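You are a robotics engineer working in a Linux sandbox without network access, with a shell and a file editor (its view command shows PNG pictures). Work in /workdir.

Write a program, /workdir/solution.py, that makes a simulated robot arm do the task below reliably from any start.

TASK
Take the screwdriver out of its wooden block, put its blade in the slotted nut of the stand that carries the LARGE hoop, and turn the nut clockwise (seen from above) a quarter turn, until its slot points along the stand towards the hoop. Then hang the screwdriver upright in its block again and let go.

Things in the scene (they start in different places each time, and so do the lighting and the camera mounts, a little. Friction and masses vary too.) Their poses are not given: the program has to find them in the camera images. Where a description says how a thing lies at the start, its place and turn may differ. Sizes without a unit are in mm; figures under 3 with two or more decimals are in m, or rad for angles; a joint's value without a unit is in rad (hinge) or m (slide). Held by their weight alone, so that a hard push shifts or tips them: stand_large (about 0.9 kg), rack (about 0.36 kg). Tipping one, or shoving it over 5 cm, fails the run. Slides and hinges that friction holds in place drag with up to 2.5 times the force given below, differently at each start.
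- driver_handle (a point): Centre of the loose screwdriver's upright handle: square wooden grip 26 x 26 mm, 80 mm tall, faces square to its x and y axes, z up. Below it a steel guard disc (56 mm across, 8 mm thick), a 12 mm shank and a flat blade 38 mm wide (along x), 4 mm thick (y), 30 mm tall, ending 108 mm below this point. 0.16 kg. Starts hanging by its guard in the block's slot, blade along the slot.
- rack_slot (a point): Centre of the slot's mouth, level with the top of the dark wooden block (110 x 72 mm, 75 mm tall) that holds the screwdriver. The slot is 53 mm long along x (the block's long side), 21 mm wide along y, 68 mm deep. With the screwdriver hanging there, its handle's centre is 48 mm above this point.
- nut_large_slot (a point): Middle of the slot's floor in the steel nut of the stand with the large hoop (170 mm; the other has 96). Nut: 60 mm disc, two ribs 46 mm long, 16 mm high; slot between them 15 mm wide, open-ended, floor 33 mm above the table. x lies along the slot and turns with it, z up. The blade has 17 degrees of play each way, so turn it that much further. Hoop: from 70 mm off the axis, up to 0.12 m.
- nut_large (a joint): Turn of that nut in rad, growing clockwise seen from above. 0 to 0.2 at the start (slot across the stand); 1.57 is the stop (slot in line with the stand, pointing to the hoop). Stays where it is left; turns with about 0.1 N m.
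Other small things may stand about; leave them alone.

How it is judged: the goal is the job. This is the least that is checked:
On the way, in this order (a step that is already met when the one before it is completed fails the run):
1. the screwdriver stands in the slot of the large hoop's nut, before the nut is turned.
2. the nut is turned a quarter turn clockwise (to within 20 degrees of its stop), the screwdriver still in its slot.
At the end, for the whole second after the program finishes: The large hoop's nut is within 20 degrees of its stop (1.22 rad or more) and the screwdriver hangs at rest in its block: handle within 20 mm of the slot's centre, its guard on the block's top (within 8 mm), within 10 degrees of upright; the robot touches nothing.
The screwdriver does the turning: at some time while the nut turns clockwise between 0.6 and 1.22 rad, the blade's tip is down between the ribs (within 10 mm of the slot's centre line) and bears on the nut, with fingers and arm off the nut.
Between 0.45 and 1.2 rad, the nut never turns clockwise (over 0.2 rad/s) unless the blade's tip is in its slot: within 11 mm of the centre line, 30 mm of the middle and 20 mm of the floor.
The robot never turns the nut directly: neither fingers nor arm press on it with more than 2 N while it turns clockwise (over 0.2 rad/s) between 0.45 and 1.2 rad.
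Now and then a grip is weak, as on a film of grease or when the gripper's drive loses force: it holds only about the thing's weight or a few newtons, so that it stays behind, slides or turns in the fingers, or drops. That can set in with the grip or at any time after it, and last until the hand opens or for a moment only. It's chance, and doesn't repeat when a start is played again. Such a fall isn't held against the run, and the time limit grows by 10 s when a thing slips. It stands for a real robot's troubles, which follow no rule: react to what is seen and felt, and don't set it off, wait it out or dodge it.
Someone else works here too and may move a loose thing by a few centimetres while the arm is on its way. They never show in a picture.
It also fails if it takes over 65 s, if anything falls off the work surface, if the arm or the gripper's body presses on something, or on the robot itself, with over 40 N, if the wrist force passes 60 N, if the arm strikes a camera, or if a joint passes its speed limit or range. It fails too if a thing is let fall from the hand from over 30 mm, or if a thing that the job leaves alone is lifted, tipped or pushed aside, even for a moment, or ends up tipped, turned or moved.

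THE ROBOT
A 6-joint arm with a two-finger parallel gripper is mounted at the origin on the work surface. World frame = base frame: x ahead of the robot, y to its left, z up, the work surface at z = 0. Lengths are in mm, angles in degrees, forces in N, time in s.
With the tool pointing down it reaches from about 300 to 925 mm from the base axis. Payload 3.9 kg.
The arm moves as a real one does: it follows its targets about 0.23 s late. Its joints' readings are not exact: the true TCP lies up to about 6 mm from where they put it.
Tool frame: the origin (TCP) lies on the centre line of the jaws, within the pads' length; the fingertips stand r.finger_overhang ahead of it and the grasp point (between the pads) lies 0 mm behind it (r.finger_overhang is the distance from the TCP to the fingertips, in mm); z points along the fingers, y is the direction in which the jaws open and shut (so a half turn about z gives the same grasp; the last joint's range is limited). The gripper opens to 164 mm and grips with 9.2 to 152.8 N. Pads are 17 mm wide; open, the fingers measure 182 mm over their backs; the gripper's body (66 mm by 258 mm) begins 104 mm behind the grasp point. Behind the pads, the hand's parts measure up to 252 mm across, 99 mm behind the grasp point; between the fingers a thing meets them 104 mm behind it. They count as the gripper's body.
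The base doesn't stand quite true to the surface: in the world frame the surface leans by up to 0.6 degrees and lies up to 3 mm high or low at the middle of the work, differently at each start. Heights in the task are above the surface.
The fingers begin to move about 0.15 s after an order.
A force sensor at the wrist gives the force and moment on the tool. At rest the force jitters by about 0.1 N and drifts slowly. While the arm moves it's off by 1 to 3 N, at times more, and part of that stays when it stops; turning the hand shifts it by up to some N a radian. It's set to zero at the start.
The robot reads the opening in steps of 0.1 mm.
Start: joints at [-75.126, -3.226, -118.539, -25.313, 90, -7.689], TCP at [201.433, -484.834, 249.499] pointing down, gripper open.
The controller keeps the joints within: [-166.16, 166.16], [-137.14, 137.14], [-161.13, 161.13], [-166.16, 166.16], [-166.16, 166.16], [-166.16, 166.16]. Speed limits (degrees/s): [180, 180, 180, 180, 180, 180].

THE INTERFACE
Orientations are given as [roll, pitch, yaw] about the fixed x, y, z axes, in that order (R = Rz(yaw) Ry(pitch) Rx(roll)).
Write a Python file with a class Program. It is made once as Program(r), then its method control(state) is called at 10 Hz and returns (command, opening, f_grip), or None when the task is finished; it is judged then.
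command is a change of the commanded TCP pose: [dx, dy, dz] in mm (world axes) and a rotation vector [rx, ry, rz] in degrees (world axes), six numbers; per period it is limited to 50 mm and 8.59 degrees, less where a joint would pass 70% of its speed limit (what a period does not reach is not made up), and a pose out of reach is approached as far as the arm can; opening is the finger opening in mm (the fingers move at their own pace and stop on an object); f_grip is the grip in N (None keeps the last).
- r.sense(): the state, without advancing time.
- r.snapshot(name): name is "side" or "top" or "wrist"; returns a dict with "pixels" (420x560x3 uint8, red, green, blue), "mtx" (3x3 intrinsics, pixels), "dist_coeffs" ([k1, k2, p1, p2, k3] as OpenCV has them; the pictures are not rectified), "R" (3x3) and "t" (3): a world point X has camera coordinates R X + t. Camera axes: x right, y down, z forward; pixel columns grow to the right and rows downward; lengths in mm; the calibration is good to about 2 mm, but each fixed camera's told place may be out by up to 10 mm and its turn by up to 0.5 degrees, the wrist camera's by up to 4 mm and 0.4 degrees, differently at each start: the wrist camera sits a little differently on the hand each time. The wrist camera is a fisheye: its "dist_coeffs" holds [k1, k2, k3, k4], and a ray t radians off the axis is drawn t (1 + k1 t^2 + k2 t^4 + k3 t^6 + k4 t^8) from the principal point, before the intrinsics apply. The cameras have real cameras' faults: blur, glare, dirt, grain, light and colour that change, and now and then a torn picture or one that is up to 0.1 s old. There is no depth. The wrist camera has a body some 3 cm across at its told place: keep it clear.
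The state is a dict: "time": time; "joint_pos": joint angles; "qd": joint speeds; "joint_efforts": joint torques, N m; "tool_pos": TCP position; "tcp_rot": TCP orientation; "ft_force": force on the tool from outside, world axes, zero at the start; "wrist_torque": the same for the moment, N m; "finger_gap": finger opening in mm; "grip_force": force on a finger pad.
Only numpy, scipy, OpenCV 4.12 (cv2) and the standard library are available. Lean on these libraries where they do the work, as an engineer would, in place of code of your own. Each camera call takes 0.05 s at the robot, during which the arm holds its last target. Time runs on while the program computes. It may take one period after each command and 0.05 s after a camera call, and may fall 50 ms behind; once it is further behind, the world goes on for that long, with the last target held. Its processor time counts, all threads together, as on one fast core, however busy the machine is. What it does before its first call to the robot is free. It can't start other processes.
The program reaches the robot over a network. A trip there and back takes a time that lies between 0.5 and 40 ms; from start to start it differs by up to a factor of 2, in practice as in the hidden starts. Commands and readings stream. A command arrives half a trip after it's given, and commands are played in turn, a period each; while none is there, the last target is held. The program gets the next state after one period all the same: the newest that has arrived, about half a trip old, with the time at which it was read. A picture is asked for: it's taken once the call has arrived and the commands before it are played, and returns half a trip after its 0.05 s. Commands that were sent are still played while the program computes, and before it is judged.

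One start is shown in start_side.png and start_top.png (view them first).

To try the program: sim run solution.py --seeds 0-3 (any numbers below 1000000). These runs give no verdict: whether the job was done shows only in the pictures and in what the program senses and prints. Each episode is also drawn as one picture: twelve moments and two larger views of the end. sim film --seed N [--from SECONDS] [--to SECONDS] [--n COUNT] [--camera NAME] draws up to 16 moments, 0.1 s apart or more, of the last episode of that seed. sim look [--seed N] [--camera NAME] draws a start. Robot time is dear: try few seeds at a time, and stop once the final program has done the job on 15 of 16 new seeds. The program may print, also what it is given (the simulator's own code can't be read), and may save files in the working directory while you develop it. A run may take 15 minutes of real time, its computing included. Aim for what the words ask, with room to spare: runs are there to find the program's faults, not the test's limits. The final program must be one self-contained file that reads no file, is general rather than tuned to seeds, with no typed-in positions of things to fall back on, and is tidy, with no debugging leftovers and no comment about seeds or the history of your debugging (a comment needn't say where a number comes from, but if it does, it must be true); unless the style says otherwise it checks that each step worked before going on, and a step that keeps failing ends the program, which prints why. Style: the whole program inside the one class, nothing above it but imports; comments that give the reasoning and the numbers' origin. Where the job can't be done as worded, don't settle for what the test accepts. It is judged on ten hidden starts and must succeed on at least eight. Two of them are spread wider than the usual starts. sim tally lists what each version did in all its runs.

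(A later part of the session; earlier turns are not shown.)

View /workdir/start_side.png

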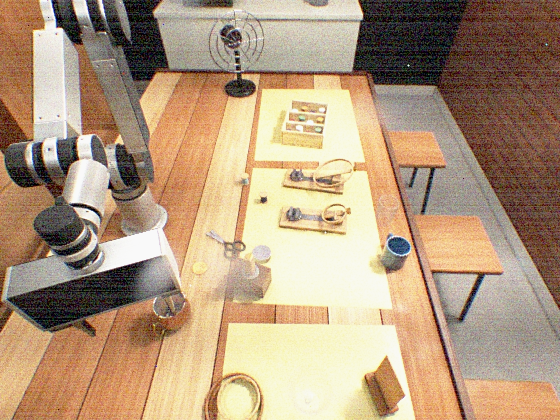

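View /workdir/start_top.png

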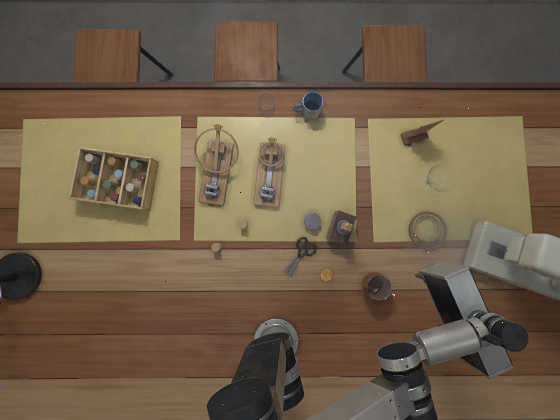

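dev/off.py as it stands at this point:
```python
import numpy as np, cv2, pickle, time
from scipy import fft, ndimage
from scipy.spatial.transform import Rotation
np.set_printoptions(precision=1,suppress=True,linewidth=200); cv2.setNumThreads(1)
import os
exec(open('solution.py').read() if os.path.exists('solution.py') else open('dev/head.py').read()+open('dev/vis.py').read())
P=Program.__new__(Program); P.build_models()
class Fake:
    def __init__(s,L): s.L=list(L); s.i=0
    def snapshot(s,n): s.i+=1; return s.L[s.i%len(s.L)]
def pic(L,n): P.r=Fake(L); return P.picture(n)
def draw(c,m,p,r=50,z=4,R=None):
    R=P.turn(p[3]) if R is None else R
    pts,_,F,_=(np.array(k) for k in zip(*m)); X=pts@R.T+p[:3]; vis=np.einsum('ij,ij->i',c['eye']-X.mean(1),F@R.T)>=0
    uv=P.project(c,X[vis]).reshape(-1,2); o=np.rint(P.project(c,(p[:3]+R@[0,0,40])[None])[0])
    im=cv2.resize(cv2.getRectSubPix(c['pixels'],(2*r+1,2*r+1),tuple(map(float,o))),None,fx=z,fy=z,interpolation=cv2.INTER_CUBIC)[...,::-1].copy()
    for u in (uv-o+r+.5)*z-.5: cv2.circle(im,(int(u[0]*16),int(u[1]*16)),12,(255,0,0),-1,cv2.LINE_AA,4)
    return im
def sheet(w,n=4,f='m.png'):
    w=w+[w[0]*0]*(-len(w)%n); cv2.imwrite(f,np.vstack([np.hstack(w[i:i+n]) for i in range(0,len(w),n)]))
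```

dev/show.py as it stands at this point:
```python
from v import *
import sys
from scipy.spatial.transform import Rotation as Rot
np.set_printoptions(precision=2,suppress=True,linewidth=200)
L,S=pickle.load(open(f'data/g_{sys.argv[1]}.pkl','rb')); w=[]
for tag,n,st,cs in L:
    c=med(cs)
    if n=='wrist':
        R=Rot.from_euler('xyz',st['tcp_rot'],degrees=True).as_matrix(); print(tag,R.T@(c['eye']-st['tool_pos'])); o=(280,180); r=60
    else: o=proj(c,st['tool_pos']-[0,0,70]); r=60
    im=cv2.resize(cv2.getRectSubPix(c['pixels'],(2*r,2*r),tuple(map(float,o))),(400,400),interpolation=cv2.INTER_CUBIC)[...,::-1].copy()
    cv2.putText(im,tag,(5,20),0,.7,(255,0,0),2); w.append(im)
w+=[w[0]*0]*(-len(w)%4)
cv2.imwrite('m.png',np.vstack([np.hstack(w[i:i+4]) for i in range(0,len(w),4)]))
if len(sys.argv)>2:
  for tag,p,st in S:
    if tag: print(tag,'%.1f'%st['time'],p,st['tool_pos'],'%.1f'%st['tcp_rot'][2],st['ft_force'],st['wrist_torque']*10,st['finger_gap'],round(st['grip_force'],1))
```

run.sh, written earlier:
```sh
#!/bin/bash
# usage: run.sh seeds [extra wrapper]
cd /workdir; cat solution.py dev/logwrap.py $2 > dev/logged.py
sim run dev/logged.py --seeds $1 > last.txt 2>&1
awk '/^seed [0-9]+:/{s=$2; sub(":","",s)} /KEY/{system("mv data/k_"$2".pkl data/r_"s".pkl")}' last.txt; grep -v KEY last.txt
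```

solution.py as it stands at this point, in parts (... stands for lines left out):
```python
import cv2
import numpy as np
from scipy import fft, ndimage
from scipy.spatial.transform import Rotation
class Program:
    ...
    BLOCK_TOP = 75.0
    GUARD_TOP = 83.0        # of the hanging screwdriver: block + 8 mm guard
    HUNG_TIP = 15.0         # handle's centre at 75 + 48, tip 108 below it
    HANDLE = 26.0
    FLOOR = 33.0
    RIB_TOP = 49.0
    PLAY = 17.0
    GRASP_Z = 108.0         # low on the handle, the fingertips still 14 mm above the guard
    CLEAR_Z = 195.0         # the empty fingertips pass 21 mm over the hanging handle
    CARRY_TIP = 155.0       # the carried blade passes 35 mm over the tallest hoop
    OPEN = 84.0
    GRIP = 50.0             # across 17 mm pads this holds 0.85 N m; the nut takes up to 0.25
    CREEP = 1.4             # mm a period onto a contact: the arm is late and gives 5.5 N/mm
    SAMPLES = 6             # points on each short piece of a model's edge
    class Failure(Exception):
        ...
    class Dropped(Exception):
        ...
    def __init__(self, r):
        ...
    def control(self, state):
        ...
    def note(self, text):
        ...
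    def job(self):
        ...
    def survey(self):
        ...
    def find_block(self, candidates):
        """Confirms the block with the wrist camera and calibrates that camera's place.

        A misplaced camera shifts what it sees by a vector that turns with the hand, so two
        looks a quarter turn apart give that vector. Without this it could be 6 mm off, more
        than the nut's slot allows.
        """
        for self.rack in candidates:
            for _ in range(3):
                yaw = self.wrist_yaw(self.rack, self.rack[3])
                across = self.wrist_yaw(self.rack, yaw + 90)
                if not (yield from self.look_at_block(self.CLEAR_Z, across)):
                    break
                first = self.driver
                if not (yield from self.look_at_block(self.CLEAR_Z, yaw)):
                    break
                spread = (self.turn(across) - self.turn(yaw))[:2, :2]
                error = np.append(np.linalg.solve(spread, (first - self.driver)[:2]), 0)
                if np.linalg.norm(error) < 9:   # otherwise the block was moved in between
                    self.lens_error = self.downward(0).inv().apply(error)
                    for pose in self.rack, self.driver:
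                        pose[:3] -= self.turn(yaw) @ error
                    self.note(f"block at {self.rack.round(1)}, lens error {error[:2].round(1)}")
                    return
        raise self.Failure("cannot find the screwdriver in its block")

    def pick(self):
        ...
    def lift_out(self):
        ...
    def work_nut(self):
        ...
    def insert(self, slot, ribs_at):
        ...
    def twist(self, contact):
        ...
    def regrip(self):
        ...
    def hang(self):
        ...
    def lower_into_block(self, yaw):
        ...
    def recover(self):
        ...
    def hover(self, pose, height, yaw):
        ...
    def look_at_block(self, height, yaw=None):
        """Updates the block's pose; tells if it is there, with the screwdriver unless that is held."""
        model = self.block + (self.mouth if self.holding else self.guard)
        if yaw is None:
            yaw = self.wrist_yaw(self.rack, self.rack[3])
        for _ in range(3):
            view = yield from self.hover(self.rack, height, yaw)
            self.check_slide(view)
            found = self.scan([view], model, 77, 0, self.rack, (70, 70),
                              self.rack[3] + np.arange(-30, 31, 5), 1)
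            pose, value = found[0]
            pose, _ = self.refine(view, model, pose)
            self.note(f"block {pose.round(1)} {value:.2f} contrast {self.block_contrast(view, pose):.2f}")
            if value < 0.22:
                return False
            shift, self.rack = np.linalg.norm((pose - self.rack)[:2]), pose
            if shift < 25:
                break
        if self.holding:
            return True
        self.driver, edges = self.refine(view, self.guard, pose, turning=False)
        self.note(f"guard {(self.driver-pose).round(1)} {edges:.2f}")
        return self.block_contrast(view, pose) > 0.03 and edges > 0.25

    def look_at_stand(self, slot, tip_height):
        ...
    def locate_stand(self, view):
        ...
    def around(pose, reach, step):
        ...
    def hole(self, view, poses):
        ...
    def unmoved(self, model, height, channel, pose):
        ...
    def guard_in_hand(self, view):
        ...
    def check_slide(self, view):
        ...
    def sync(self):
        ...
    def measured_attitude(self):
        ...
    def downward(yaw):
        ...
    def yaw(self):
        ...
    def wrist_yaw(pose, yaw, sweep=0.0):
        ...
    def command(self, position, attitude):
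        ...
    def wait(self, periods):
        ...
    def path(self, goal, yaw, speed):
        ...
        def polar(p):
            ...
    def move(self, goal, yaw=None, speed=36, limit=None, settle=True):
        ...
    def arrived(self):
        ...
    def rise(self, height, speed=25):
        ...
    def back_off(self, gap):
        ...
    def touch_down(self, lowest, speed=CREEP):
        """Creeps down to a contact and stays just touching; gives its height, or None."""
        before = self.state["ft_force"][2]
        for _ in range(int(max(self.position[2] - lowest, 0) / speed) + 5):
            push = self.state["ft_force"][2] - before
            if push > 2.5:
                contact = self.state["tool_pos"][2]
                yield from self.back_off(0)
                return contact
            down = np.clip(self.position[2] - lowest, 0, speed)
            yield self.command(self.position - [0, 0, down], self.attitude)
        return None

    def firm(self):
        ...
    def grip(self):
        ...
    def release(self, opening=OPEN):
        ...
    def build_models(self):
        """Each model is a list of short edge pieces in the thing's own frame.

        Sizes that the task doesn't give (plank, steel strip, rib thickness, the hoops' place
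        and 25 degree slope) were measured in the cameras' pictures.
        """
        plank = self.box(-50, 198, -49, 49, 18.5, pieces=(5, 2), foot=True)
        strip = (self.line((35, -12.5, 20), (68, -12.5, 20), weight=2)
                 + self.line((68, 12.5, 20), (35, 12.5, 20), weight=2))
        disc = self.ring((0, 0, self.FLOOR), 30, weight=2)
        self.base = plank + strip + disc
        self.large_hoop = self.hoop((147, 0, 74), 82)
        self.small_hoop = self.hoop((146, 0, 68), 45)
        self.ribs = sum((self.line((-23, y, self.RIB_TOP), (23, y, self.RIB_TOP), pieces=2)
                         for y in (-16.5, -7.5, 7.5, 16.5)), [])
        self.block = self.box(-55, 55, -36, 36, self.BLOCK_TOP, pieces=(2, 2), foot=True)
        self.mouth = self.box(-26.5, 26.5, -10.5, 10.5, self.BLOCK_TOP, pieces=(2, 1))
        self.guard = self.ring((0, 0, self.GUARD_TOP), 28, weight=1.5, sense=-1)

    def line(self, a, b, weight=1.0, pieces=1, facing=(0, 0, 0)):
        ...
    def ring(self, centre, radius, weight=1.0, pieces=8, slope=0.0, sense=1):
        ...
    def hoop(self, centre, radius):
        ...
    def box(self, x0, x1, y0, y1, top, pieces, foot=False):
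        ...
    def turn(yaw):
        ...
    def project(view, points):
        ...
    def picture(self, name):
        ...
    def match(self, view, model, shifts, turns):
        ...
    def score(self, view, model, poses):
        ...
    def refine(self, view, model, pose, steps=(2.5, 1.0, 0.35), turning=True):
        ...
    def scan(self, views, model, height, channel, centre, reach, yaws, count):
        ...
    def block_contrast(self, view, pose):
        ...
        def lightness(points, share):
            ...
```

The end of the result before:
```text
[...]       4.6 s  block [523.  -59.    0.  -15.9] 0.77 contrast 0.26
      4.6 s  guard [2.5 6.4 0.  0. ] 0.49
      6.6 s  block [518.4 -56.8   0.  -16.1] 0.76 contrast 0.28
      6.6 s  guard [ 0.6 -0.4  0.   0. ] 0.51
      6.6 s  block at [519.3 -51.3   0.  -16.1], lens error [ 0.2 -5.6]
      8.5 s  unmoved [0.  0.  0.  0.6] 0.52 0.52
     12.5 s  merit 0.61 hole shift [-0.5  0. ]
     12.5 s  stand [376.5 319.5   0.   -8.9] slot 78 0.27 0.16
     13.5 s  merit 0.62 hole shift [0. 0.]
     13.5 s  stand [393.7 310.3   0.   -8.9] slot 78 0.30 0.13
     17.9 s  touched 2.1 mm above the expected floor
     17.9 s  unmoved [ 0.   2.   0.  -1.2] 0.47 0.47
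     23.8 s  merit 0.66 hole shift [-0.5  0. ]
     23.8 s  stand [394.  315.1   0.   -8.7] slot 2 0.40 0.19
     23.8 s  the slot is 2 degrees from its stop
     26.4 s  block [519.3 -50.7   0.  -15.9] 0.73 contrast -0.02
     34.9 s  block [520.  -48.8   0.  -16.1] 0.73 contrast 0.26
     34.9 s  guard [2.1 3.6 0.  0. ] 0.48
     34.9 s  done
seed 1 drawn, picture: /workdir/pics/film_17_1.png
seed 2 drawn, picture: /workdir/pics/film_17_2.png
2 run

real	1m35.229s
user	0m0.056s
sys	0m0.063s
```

```bash
cd /workdir; cat > dev/show.py <<'E'
from off import *
import sys
np.set_printoptions(precision=2,suppress=True,linewidth=200)
L,S=pickle.load(open(f'data/r_{sys.argv[1]}.pkl','rb')); w=[]
for tag,n,st,c,i in L:
    if n!='wrist': continue
    im=cv2.resize(cv2.getRectSubPix(c['pixels'],(110,110),(280.,185.)),(330,330),interpolation=cv2.INTER_CUBIC)[...,::-1].copy()
    cv2.putText(im,tag+' %.1f'%st['time'],(5,20),0,.6,(255,0,0),2); w.append(im)
sheet(w,5)
if len(sys.argv)>2:
  for tag,p,st in S:
    if float(sys.argv[2])<=st['time']<=float(sys.argv[3]): print('%.1f'%st['time'],tag[-28:],p,st['tool_pos'],'%.1f'%st['tcp_rot'][2],st['ft_force'],'%.2f'%st['wrist_torque'][2],'%.1f %.0f'%(st['finger_gap'],st['grip_force']))
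E
python3 dev/show.py 2 17.3 22.6
```

View /workdir/m.png

View /workdir/pics/film_17_2.png

```text
17.3 work_nut/insert/touch_down [393.7  310.3  124.1   69.08] [393.73 310.16 128.82] 69.1 [-0.27  0.49 -1.46] 0.00 25.7 50
17.4 t/insert/touch_down/back_off [393.7  310.3  128.41  69.08] [394.6  310.64 128.41] 69.1 [-2.57 -1.05 11.11] 0.01 25.8 50
17.5 ert/touch_down/back_off/wait [393.7  310.3  128.41  69.08] [395.57 311.26 128.31] 69.1 [-3.68 -1.86 19.08] 0.01 25.8 50
17.6 ert/touch_down/back_off/wait [393.7  310.3  128.41  69.08] [395.6  311.25 128.34] 69.1 [-0.93 -0.69 14.69] -0.01 25.8 50
17.7 ert/touch_down/back_off/wait [393.7  310.3  128.41  69.08] [394.98 310.84 128.43] 69.1 [1.39 0.98 8.14] -0.01 25.7 50
17.8 ert/touch_down/back_off/wait [393.7  310.3  128.41  69.08] [394.47 310.54 128.4 ] 69.1 [1.11 1.03 6.52] -0.01 25.7 50
17.9 work_nut/twist [393.7  310.3  128.41  65.08] [394.25 310.39 128.43] 69.1 [0.8  0.83 5.79] -0.01 25.7 50
18.2 work_nut/twist [393.7  310.3  128.41  61.08] [394.09 310.31 128.43] 69.0 [0.54 0.79 5.72] 0.03 25.7 50
18.3 work_nut/twist [393.7  310.3  128.41  57.08] [394.03 310.3  128.42] 67.7 [-1.3   1.08  7.65] 0.03 25.7 50
18.4 work_nut/twist [393.69 310.3  128.41  53.08] [394.01 310.28 128.42] 65.1 [-1.53  0.64  7.24] 0.03 25.8 50
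18.5 work_nut/twist [393.69 310.3  128.41  49.08] [394.08 310.19 128.43] 61.7 [1.92 0.65 5.56] 0.08 25.7 50
18.6 work_nut/twist [393.71 310.3  128.41  45.08] [394.42 309.72 128.49] 58.0 [ 3.61 -0.55  3.1 ] 0.09 25.7 50
18.7 work_nut/twist [393.71 310.3  128.41  41.08] [394.39 309.71 128.45] 54.1 [ 2.29 -0.78  4.69] 0.11 25.7 50
18.8 work_nut/twist [393.71 310.3  128.41  37.08] [394.3  309.79 128.41] 50.2 [0.89 0.61 5.08] 0.11 25.7 50
18.9 work_nut/twist [393.71 310.3  128.41  33.08] [394.25 309.9  128.43] 46.2 [-0.15  0.32  5.08] 0.12 25.7 50
19.0 work_nut/twist [393.71 310.3  128.41  29.08] [394.15 310.02 128.43] 42.2 [-0.9   0.8   5.27] 0.12 25.7 50
19.1 work_nut/twist [393.71 310.3  128.41  25.08] [394.07 310.15 128.44] 38.2 [-1.36  0.34  6.14] 0.10 25.7 50
19.2 work_nut/twist [393.67 310.3  128.41  21.08] [393.96 310.25 128.38] 34.2 [-2.25  0.54  6.43] 0.11 25.7 50
19.3 work_nut/twist [393.66 310.3  128.41  17.08] [393.91 310.39 128.41] 30.2 [-1.73  1.12  6.55] 0.12 25.8 50
19.4 work_nut/twist [393.63 310.3  128.41  13.08] [393.81 310.52 128.41] 26.2 [-2.21  1.71  5.88] 0.11 25.8 50
19.5 work_nut/twist [393.62 310.3  128.41   9.08] [393.7  310.66 128.41] 22.2 [-1.36  2.2   5.44] 0.13 25.8 50
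19.6 work_nut/twist [393.61 310.3  128.41   5.08] [393.62 310.81 128.4 ] 18.2 [-1.69  2.35  5.34] 0.11 25.8 50
19.7 work_nut/twist [393.61 310.32 128.41   1.08] [393.56 310.91 128.4 ] 14.2 [-1.24  3.38  4.7 ] 0.13 25.8 50
19.8 work_nut/twist [393.61 310.36 128.41  -2.92] [393.47 311.06 128.39] 10.2 [-0.38  4.35  4.39] 0.12 25.8 50
19.9 work_nut/twist [393.61 310.42 128.41  -6.92] [393.44 311.11 128.41] 6.2 [-1.09  4.89  3.8 ] 0.13 25.8 50
20.0 work_nut/twist [393.61 310.45 128.41 -10.92] [393.43 311.14 128.41] 2.2 [-0.76  3.57  3.97] 0.13 25.8 50
20.1 work_nut/twist [393.61 310.49 128.41 -14.92] [393.38 311.19 128.4 ] -1.8 [-0.41  4.35  3.68] 0.12 25.8 50
20.2 work_nut/twist [393.61 310.56 128.41 -17.92] [393.39 311.2  128.43] -5.8 [0.16 4.99 3.63] 0.12 25.8 50
20.3 work_nut/twist [393.61 310.59 128.41 -20.17] [393.37 311.22 128.43] -9.7 [0.34 3.96 3.75] 0.13 25.8 50
20.4 work_nut/twist [393.61 310.63 128.41 -21.86] [393.38 311.26 128.45] -13.4 [0.96 4.03 2.74] 0.12 25.8 50
20.5 work_nut/twist [393.61 310.67 128.41 -23.12] [393.37 311.28 128.44] -16.5 [0.59 4.3  2.53] 0.13 25.8 50
20.6 work_nut/twist [393.61 310.71 128.41 -24.12] [393.35 311.29 128.45] -19.0 [1.13 4.07 2.14] 0.13 25.8 50
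20.7 work_nut/twist [393.61 310.74 128.41 -25.12] [393.34 311.31 128.45] -20.9 [1.49 4.06 1.77] 0.12 25.8 50
20.8 work_nut/twist [393.61 310.78 128.41 -26.12] [393.36 311.25 128.45] -22.4 [0.72 3.92 2.74] 0.12 25.8 50
20.9 work_nut/twist [393.61 310.8  128.41 -26.92] [393.41 311.13 128.46] -23.7 [0.03 3.49 3.3 ] 0.11 25.8 50
21.0 work_nut/twist/wait [393.61 310.8  128.41 -26.92] [393.43 311.06 128.46] -24.8 [0.24 4.31 3.7 ] 0.12 25.8 50
21.1 work_nut/twist/wait [393.61 310.8  128.41 -26.92] [393.45 310.97 128.42] -25.7 [0.07 4.72 3.75] 0.10 25.8 50
21.2 work_nut/twist/wait [393.61 310.8  128.41 -26.92] [393.49 310.85 128.45] -26.4 [-0.64  4.32  3.64] 0.11 25.8 50
21.3 work_nut/twist/wait [393.61 310.8  128.41 -26.92] [393.49 310.77 128.46] -26.7 [-0.44  4.55  3.15] 0.16 25.8 50
21.4 work_nut/twist/move [393.61 310.8  128.41 -23.64] [393.48 310.69 128.44] -26.8 [-0.34  4.11  2.89] 0.22 25.8 50
21.5 work_nut/twist/move [393.61 310.8  128.41 -17.08] [393.47 310.63 128.43] -26.8 [-0.36  4.03  2.91] 0.23 25.8 50
21.6 work_nut/twist/move [393.61 310.8  128.41 -13.8 ] [393.55 310.53 128.44] -25.8 [-0.73  3.01  3.02] 0.02 25.8 50
21.7 work_nut/twist/move [393.61 310.8  128.41 -13.8 ] [393.82 309.99 128.43] -22.7 [-0.42  0.65  4.39] -0.01 25.7 50
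21.8 work_nut/twist/move [393.61 310.8  128.41 -13.8 ] [393.9  309.86 128.44] -18.8 [0.43 0.51 2.84] -0.00 25.7 50
21.9 work_nut/twist/move [393.61 310.8  128.41 -13.8 ] [393.95 309.82 128.43] -16.2 [0.55 0.03 3.6 ] -0.00 25.7 50
22.0 work_nut/twist/move [393.61 310.8  128.41 -13.8 ] [393.93 309.85 128.45] -14.9 [0.74 0.28 3.  ] 0.02 25.7 50
22.1 work_nut/rise/move [393.61 310.8  137.41 -13.8 ] [393.93 309.86 128.44] -14.3 [ 0.67 -0.04  3.19] -0.00 25.7 50
22.2 work_nut/rise/move [393.61 310.8  146.41 -13.8 ] [393.83 309.93 128.53] -14.0 [0.93 0.04 0.56] 0.01 25.7 50
22.3 work_nut/rise/move [393.61 310.8  155.41 -13.8 ] [392.78 309.81 130.38] -13.9 [-0.21 -0.17 -2.89] -0.01 25.7 50
22.4 work_nut/rise/move [393.61 310.8  164.41 -13.8 ] [393.18 310.16 136.72] -13.8 [ 0.15 -0.51 -1.15] 0.00 25.7 50
22.5 work_nut/rise/move [393.61 310.8  173.41 -13.8 ] [393.57 310.48 144.85] -13.8 [-0.09 -0.05 -2.28] -0.01 25.7 50
22.6 work_nut/rise/move [393.61 310.8  182.41 -13.8 ] [393.69 310.56 153.41] -13.8 [ 0.15 -1.16 -1.94] 0.01 25.7 50
```

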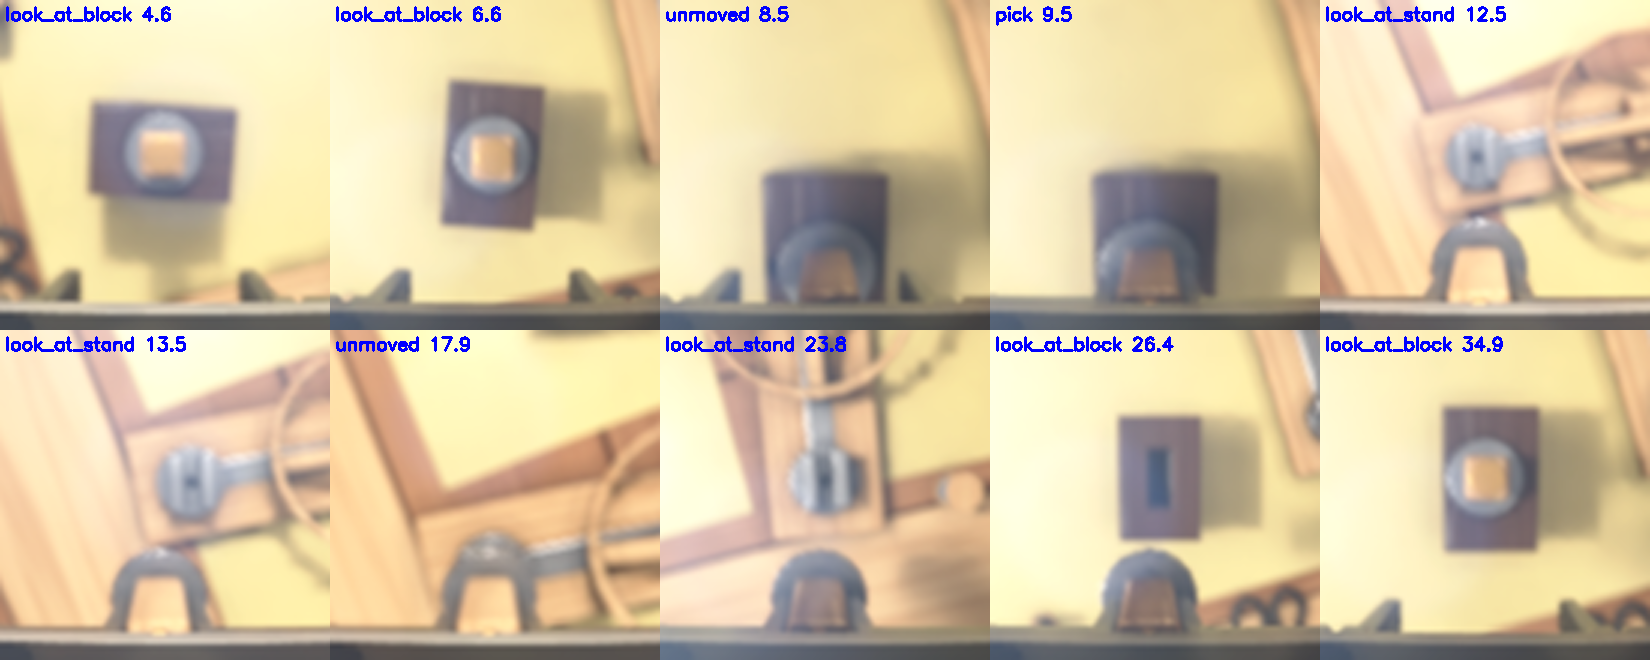

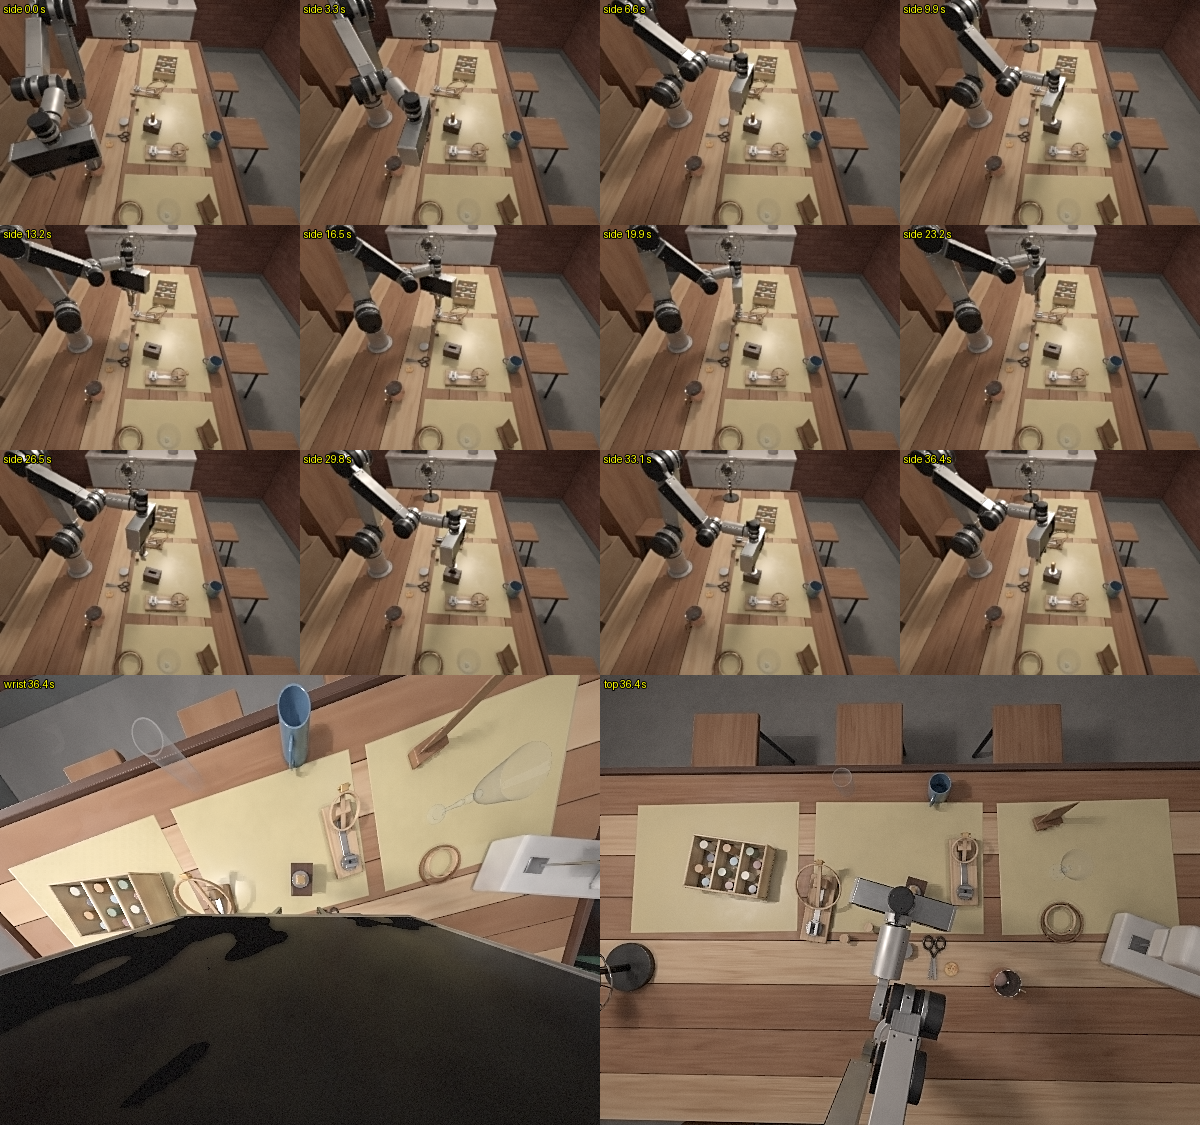

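```bash
cd /workdir; python3 - <<'E'
s=open('solution.py').read()
s=s.replace('''        self.guard = self.ring((0, 0, self.GUARD_TOP), 28, weight=1.5, sense=-1)
''','''        self.guard = self.ring((0, 0, self.GUARD_TOP), 28, weight=1.5, sense=-1)
        self.handle_top = self.box(-13, 13, -13, 13, self.GUARD_TOP + 80, pieces=(2, 2))
''')
s=s.replace("first = self.driver","first = self.rack").replace("(first - self.driver)[:2]","(first - self.rack)[:2]")
s=s.replace("self.refine(view, self.guard, pose, turning=False)","self.refine(view, self.guard + 2 * self.handle_top, pose, turning=False)")
s=s.replace("yield from self.back_off(0)","yield from self.back_off(0.7)")
open('solution.py','w').write(s)
E
time dev/run.sh 3-8; dev/run.sh 0
```

```text
seed 3: ran (40.59 s, 1.46 s of it while the program computed)
  peaks (forces smoothed over 0.04 s; joint_speed as a share of its limit): {'wrist_N': 16.71, 'joint_speed': 0.48}; upsets: ['stand_large was moved 25 mm at 2.6 s']
  printed:
      0.2 s  large stand at [ 466.5 -375.     0.     1.4], merit 1.36
      5.3 s  block [373.5 353.    0.    0.9] 0.69 contrast 0.47
      5.3 s  guard [0.4 0.6 0.  0. ] 0.62
      7.3 s  block [373.2 353.6   0.    1.1] 0.69 contrast 0.42
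      7.3 s  guard [0. 0. 0. 0.] 0.62
      7.3 s  block at [373.6 353.5   0.    1.1], lens error [-0.5  0.1]
      9.1 s  unmoved [ 1.  -1.   0.  -0.6] 0.56 0.56
     14.8 s  merit 0.60 hole shift [-0.5  0. ]
     15.7 s  merit 0.60 hole shift [-0.5  0.5]
     15.7 s  stand [ 458.3 -346.5    0.     2.6] slot 70 0.33 0.21
     16.7 s  merit 0.63 hole shift [0. 0.]
     16.7 s  stand [ 458.3 -347.3    0.     2.6] slot 74 0.37 0.20
     21.3 s  touched -1.2 mm above the expected floor
     21.3 s  unmoved [ 0.   3.   0.  -1.2] 0.37 0.37
     27.0 s  merit 0.65 hole shift [0. 0.]
     27.0 s  stand [ 459.5 -346.1    0.     1.9] slot 4 0.44 0.22
     27.0 s  the slot is 4 degrees from its stop
     30.7 s  block [372.8 353.2   0.    1.5] 0.64 contrast -0.05
     39.0 s  block [372.4 353.2   0.    1.3] 0.71 contrast 0.43
     39.0 s  guard [-0.6 -0.4  0.   0. ] 0.63
     39.0 s  done
seed 4: ran (36.4 s, 1.5 s of it while the program computed)
  peaks (forces smoothed over 0.04 s; joint_speed as a share of its limit): {'wrist_N': 10.43, 'joint_speed': 0.45}
  printed:
      0.2 s  large stand at [578.5 357.5   0.   -9.4], merit 0.99
      5.2 s  block [6.990e+02 1.022e+02 0.000e+00 2.000e-01] 0.80 contrast 0.45
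      5.2 s  guard [1.  1.3 0.  0. ] 0.60
      7.2 s  block [ 6.990e+02  1.012e+02  0.000e+00 -4.000e-01] 0.83 contrast 0.45
      7.2 s  guard [1.  1.5 0.  0. ] 0.66
      7.2 s  block at [ 6.985e+02  1.016e+02  0.000e+00 -4.000e-01], lens error [ 0.5 -0.5]
      9.0 s  unmoved [-2.  -1.   0.  -1.2] 0.61 0.61
     12.9 s  merit 0.65 hole shift [0.5 0. ]
     12.9 s  stand [581.  363.5   0.   -8.7] slot 72 0.41 0.19
     14.0 s  merit 0.65 hole shift [ 0.5 -0.5]
     14.0 s  stand [581.5 363.8   0.   -9.2] slot 74 0.43 0.18
     18.4 s  touched 0.1 mm above the expected floor
     18.4 s  unmoved [ 0.   0.   0.  -0.6] 0.41 0.41
     24.2 s  merit 0.68 hole shift [ 0.5 -0.5]
     24.2 s  stand [581.2 364.5   0.   -9.2] slot 6 0.41 0.18
     24.2 s  the slot is 6 degrees from its stop
     26.6 s  block [ 6.978e+02  1.006e+02  0.000e+00 -6.000e-01] 0.80 contrast -0.03
     34.9 s  block [ 6.968e+02  1.010e+02  0.000e+00 -4.000e-01] 0.83 contrast 0.50
     34.9 s  guard [0. 0. 0. 0.] 0.65
     34.9 s  done
seed 5: ran (35.32 s, 1.51 s of it while the program computed)
  peaks (forces smoothed over 0.04 s; joint_speed as a share of its limit): {'wrist_N': 17.25, 'joint_speed': 0.46}
  printed:
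      0.2 s  large stand at [589.  -69.5   0.   -5. ], merit 1.36
      3.8 s  block [ 473.4 -349.8    0.   -12.2] 0.77 contrast 0.44
      3.8 s  guard [0.6 1.1 0.  0. ] 0.64
      5.8 s  block [ 477.4 -350.5    0.   -12. ] 0.78 contrast 0.45
      5.8 s  guard [1.  1.5 0.  0. ] 0.61
      5.8 s  block at [ 475.7 -348.2    0.   -12. ], lens error [ 2.1 -1.9]
      7.7 s  unmoved [ 4.   2.   0.  -7.6] 0.52 0.52
     11.7 s  merit 0.61 hole shift [ 0.  -0.5]
     11.7 s  stand [593.  -64.8   0.   -4.5] slot 72 0.35 0.23
     12.8 s  merit 0.63 hole shift [0. 0.]
     12.8 s  stand [593.  -64.8   0.   -5. ] slot 74 0.35 0.21
     17.2 s  touched 2.3 mm above the expected floor
     17.2 s  unmoved [ 0.   3.   0.  -1.2] 0.40 0.40
     23.0 s  merit 0.68 hole shift [ 0.  -0.5]
     23.0 s  stand [593.  -64.1   0.   -5.7] slot 6 0.42 0.24
     23.0 s  the slot is 6 degrees from its stop
     25.2 s  block [ 475.  -348.8    0.   -12.4] 0.75 contrast -0.04
     33.8 s  block [ 474.4 -348.2    0.   -12.6] 0.79 contrast 0.45
     33.8 s  guard [0.  0.4 0.  0. ] 0.59
     33.8 s  done
seed 6: ran (34.72 s, 1.01 s of it while the program computed)
  peaks (forces smoothed over 0.04 s; joint_speed as a share of its limit): {'wrist_N': 3.36, 'joint_speed': 0.46}
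  printed:
      0.2 s  large stand at [441.5  21.5   0.   -2.9], merit 1.48
      3.6 s  block [ 520.  -200.4    0.    16.2] 0.75 contrast 0.31
      3.6 s  guard [0.  0.3 0.  0. ] 0.42
      5.6 s  block [ 520.6 -204.     0.    16.4] 0.75 contrast 0.15
      5.6 s  guard [1. 1. 0. 0.] 0.47
      5.6 s  block at [ 522.2 -201.9    0.    16.4], lens error [-2.1 -1.6]
      7.5 s  unmoved [-3.   0.   0.  -3.4] 0.53 0.53
     11.1 s  merit 0.42 hole shift [0. 1.]
     11.1 s  stand [445.5  29.7   0.   -2.9] slot 66 0.23 0.13
     12.1 s  merit 0.43 hole shift [ 0.  -0.5]
     12.1 s  stand [448.7  30.    0.   -3.4] slot 76 0.23 0.11
     16.6 s  touched 0.0 mm above the expected floor
     16.6 s  unmoved [-1.  -2.   0.   0.6] 0.35 0.35
     22.5 s  merit 0.46 hole shift [ 0.  -0.5]
     22.5 s  stand [447.9  30.7   0.   -4.6] slot 8 0.18 0.11
     22.5 s  the slot is 8 degrees from its stop
     24.8 s  block [ 521.2 -202.9    0.    16.4] 0.62 contrast -0.02
     33.2 s  block [ 520.5 -202.9    0.    16.6] 0.75 contrast 0.17
     33.2 s  guard [0. 0. 0. 0.] 0.46
     33.2 s  done
seed 7: ran (36.55 s, 0.55 s of it while the program computed)
  peaks (forces smoothed over 0.04 s; joint_speed as a share of its limit): {'wrist_N': 14.87, 'joint_speed': 0.49}
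  printed:
      0.2 s  large stand at [665.  -35.    0.   -6.5], merit 1.20
      4.4 s  block [435.  317.8   0.  -10.3] 0.74 contrast 0.42
      4.4 s  guard [ 0.  -1.5  0.   0. ] 0.64
      6.3 s  block [434.4 319.2   0.   -9.8] 0.71 contrast 0.43
      6.3 s  guard [ 0.4 -1.   0.   0. ] 0.64
      6.3 s  block at [435.4 318.8   0.   -9.8], lens error [-1.1  0.1]
      8.2 s  unmoved [ 0.  -1.   0.   1.2] 0.64 0.64
     12.6 s  merit 0.60 hole shift [0. 0.]
     12.6 s  stand [668.2 -32.2   0.   -5.3] slot 74 0.44 0.25
     13.6 s  merit 0.62 hole shift [0. 0.]
     13.6 s  stand [668.2 -32.2   0.   -5.8] slot 76 0.44 0.22
     18.1 s  touched -1.5 mm above the expected floor
     18.1 s  unmoved [ 1.  -2.   0.   1.2] 0.39 0.39
     24.0 s  merit 0.65 hole shift [0. 0.]
     24.0 s  stand [668.6 -30.2   0.   -7.7] slot 6 0.41 0.17
     24.0 s  the slot is 6 degrees from its stop
     26.8 s  block [434.7 319.2   0.   -9.6] 0.67 contrast -0.08
     35.1 s  block [434.1 319.6   0.  -10. ] 0.73 contrast 0.44
     35.1 s  guard [-0.6  0.   0.   0. ] 0.65
     35.1 s  done
seed 8: ran (49.61 s, 0.32 s of it while the program computed)
  peaks (forces smoothed over 0.04 s; joint_speed as a share of its limit): {'wrist_N': 16.51, 'joint_speed': 0.45}; upsets: ['stand_large was moved 16 mm at 13.2 s']
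  printed:
      0.2 s  large stand at [502.5 318.    0.    7.1], merit 1.25
      2.9 s  block [ 556.6 -336.     0.   -10.3] 0.75 contrast 0.59
      2.9 s  guard [-1.1  1.5  0.   0. ] 0.65
      4.9 s  block [ 554.2 -336.4    0.   -10.5] 0.73 contrast 0.56
      4.9 s  guard [-0.6  1.5  0.   0. ] 0.64
      4.9 s  block at [ 555.6 -337.4    0.   -10.5], lens error [-1.6  0.8]
      6.8 s  unmoved [ 1.   0.   0.  -0.6] 0.60 0.60
     11.6 s  merit 0.60 hole shift [0.  0.5]
     11.6 s  stand [502.5 330.5   0.    7.1] slot 76 0.37 0.18
     12.7 s  merit 0.61 hole shift [0.  0.5]
     12.7 s  stand [502.5 329.8   0.    7.1] slot 78 0.39 0.18
     16.1 s  touched 15.2 mm above the expected floor
     18.9 s  touched 15.4 mm above the expected floor
     23.0 s  touched -0.7 mm above the expected floor
     23.0 s  unmoved [11. 13.  0.  0.] 0.44 0.35
     24.9 s  merit 0.60 hole shift [0. 0.]
     24.9 s  stand [511.3 342.6   0.    7.1] slot 78 0.39 0.17
     24.9 s  the slot is 78 degrees from its stop
     25.8 s  merit 0.61 hole shift [0.  0.5]
     25.8 s  stand [511.3 343.1   0.    7.1] slot 78 0.39 0.18
     30.4 s  touched -0.7 mm above the expected floor
     30.4 s  unmoved [ 1.   0.   0.  -0.6] 0.47 0.47
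     36.2 s  merit 0.70 hole shift [0. 0.]
     36.2 s  stand [511.3 343.1   0.    6.6] slot 4 0.48 0.22
     36.2 s  the slot is 4 degrees from its stop
     39.7 s  block [ 557.4 -338.4    0.   -10.1] 0.69 contrast -0.05
     48.1 s  block [ 556.8 -338.8    0.   -10.3] 0.75 contrast 0.57
     48.1 s  guard [0. 0. 0. 0.] 0.65
     48.1 s  done
seed 3 drawn, picture: /workdir/pics/film_23_3.png
seed 4 drawn, picture: /workdir/pics/film_23_4.png
seed 5 drawn, picture: /workdir/pics/film_23_5.png
seed 6 drawn, picture: /workdir/pics/film_23_6.png
seed 7 drawn, picture: /workdir/pics/film_23_7.png
seed 8 drawn, picture: /workdir/pics/film_23_8.png
6 run
seed 0: stopped at 65.00 s: out of time (65.0 s, 0.47 s of it while the program computed)
  peaks (forces smoothed over 0.04 s; joint_speed as a share of its limit): {'wrist_N': 15.61, 'joint_speed': 0.6}
  printed:
      0.2 s  large stand at [486.5 118.5   0.  -11.6], merit 1.38
      4.4 s  block [435.2 347.4   0.  -22.1] 0.61 contrast 0.15
      4.4 s  guard [-5.6  5.   0.   0. ] 0.35
      6.4 s  block [431.8 351.4   0.  -22.1] 0.56 contrast 0.04
      6.4 s  guard [-3.1  2.9  0.   0. ] 0.34
      6.4 s  block at [435.5 351.    0.  -22.1], lens error [-3.5 -1.2]
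      8.3 s  unmoved [-1.   1.   0.  -1.2] 0.63 0.63
     12.3 s  merit 0.39 hole shift [-4.   0.5]
     12.3 s  stand [484.1 122.2   0.  -14. ] slot 64 0.17 0.12
     13.4 s  merit 0.34 hole shift [-1.5  0. ]
     13.4 s  stand [483.8 122.2   0.  -10.6] slot 62 0.17 0.10
     17.0 s  touched 13.3 mm above the expected floor
     19.8 s  touched 14.0 mm above the expected floor
     22.7 s  touched 14.5 mm above the expected floor
     25.5 s  unmoved [ 51.  -35.    0.  -14.2] 0.25 0.23
     30.0 s  merit 0.31 hole shift [-4.   0.5]
     30.0 s  stand [481.4 122.7   0.  -10.6] slot 58 0.15 0.11
     30.0 s  the slot is 58 degrees from its stop
     31.4 s  merit 0.30 hole shift [-4.  4.]
     31.4 s  stand [482.2 122.7   0.  -13.5] slot 62 0.16 0.10
     34.9 s  touched 15.6 mm above the expected floor
     37.7 s  touched 15.9 mm above the expected floor
     40.6 s  touched 16.1 mm above the expected floor
     43.5 s  unmoved [ 58.  -29.    0.  -17.8] 0.22 0.22
     48.0 s  merit 0.41 hole shift [-4.   0.5]
     48.0 s  stand [481.8 123.2   0.  -11.1] slot 58 0.20 0.13
     48.0 s  the slot is 58 degrees from its stop
     49.4 s  merit 0.29 hole shift [-4.  2.]
     49.4 s  stand [479.4 117.6   0.  -11.4] slot 64 0.19 0.14
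     52.8 s  touched 15.9 mm above the expected floor
     55.6 s  touched 16.4 mm above the expected floor
     58.5 s  touched 16.7 mm above the expected floor
     63.1 s  merit 0.33 hole shift [-4.  1.]
     63.1 s  stand [479.  123.8   0.  -12.6] slot 58 0.17 0.11
     63.1 s  the slot is 58 degrees from its stop
     64.0 s  merit 0.30 hole shift [-4.  3.]
     64.0 s  stand [479.8 122.8   0.  -14.2] slot 64 0.17 0.11
seed 0 drawn, picture: /workdir/pics/film_24_0.png
1 run

real	3m6.797s
user	0m0.073s
sys	0m0.037s
```

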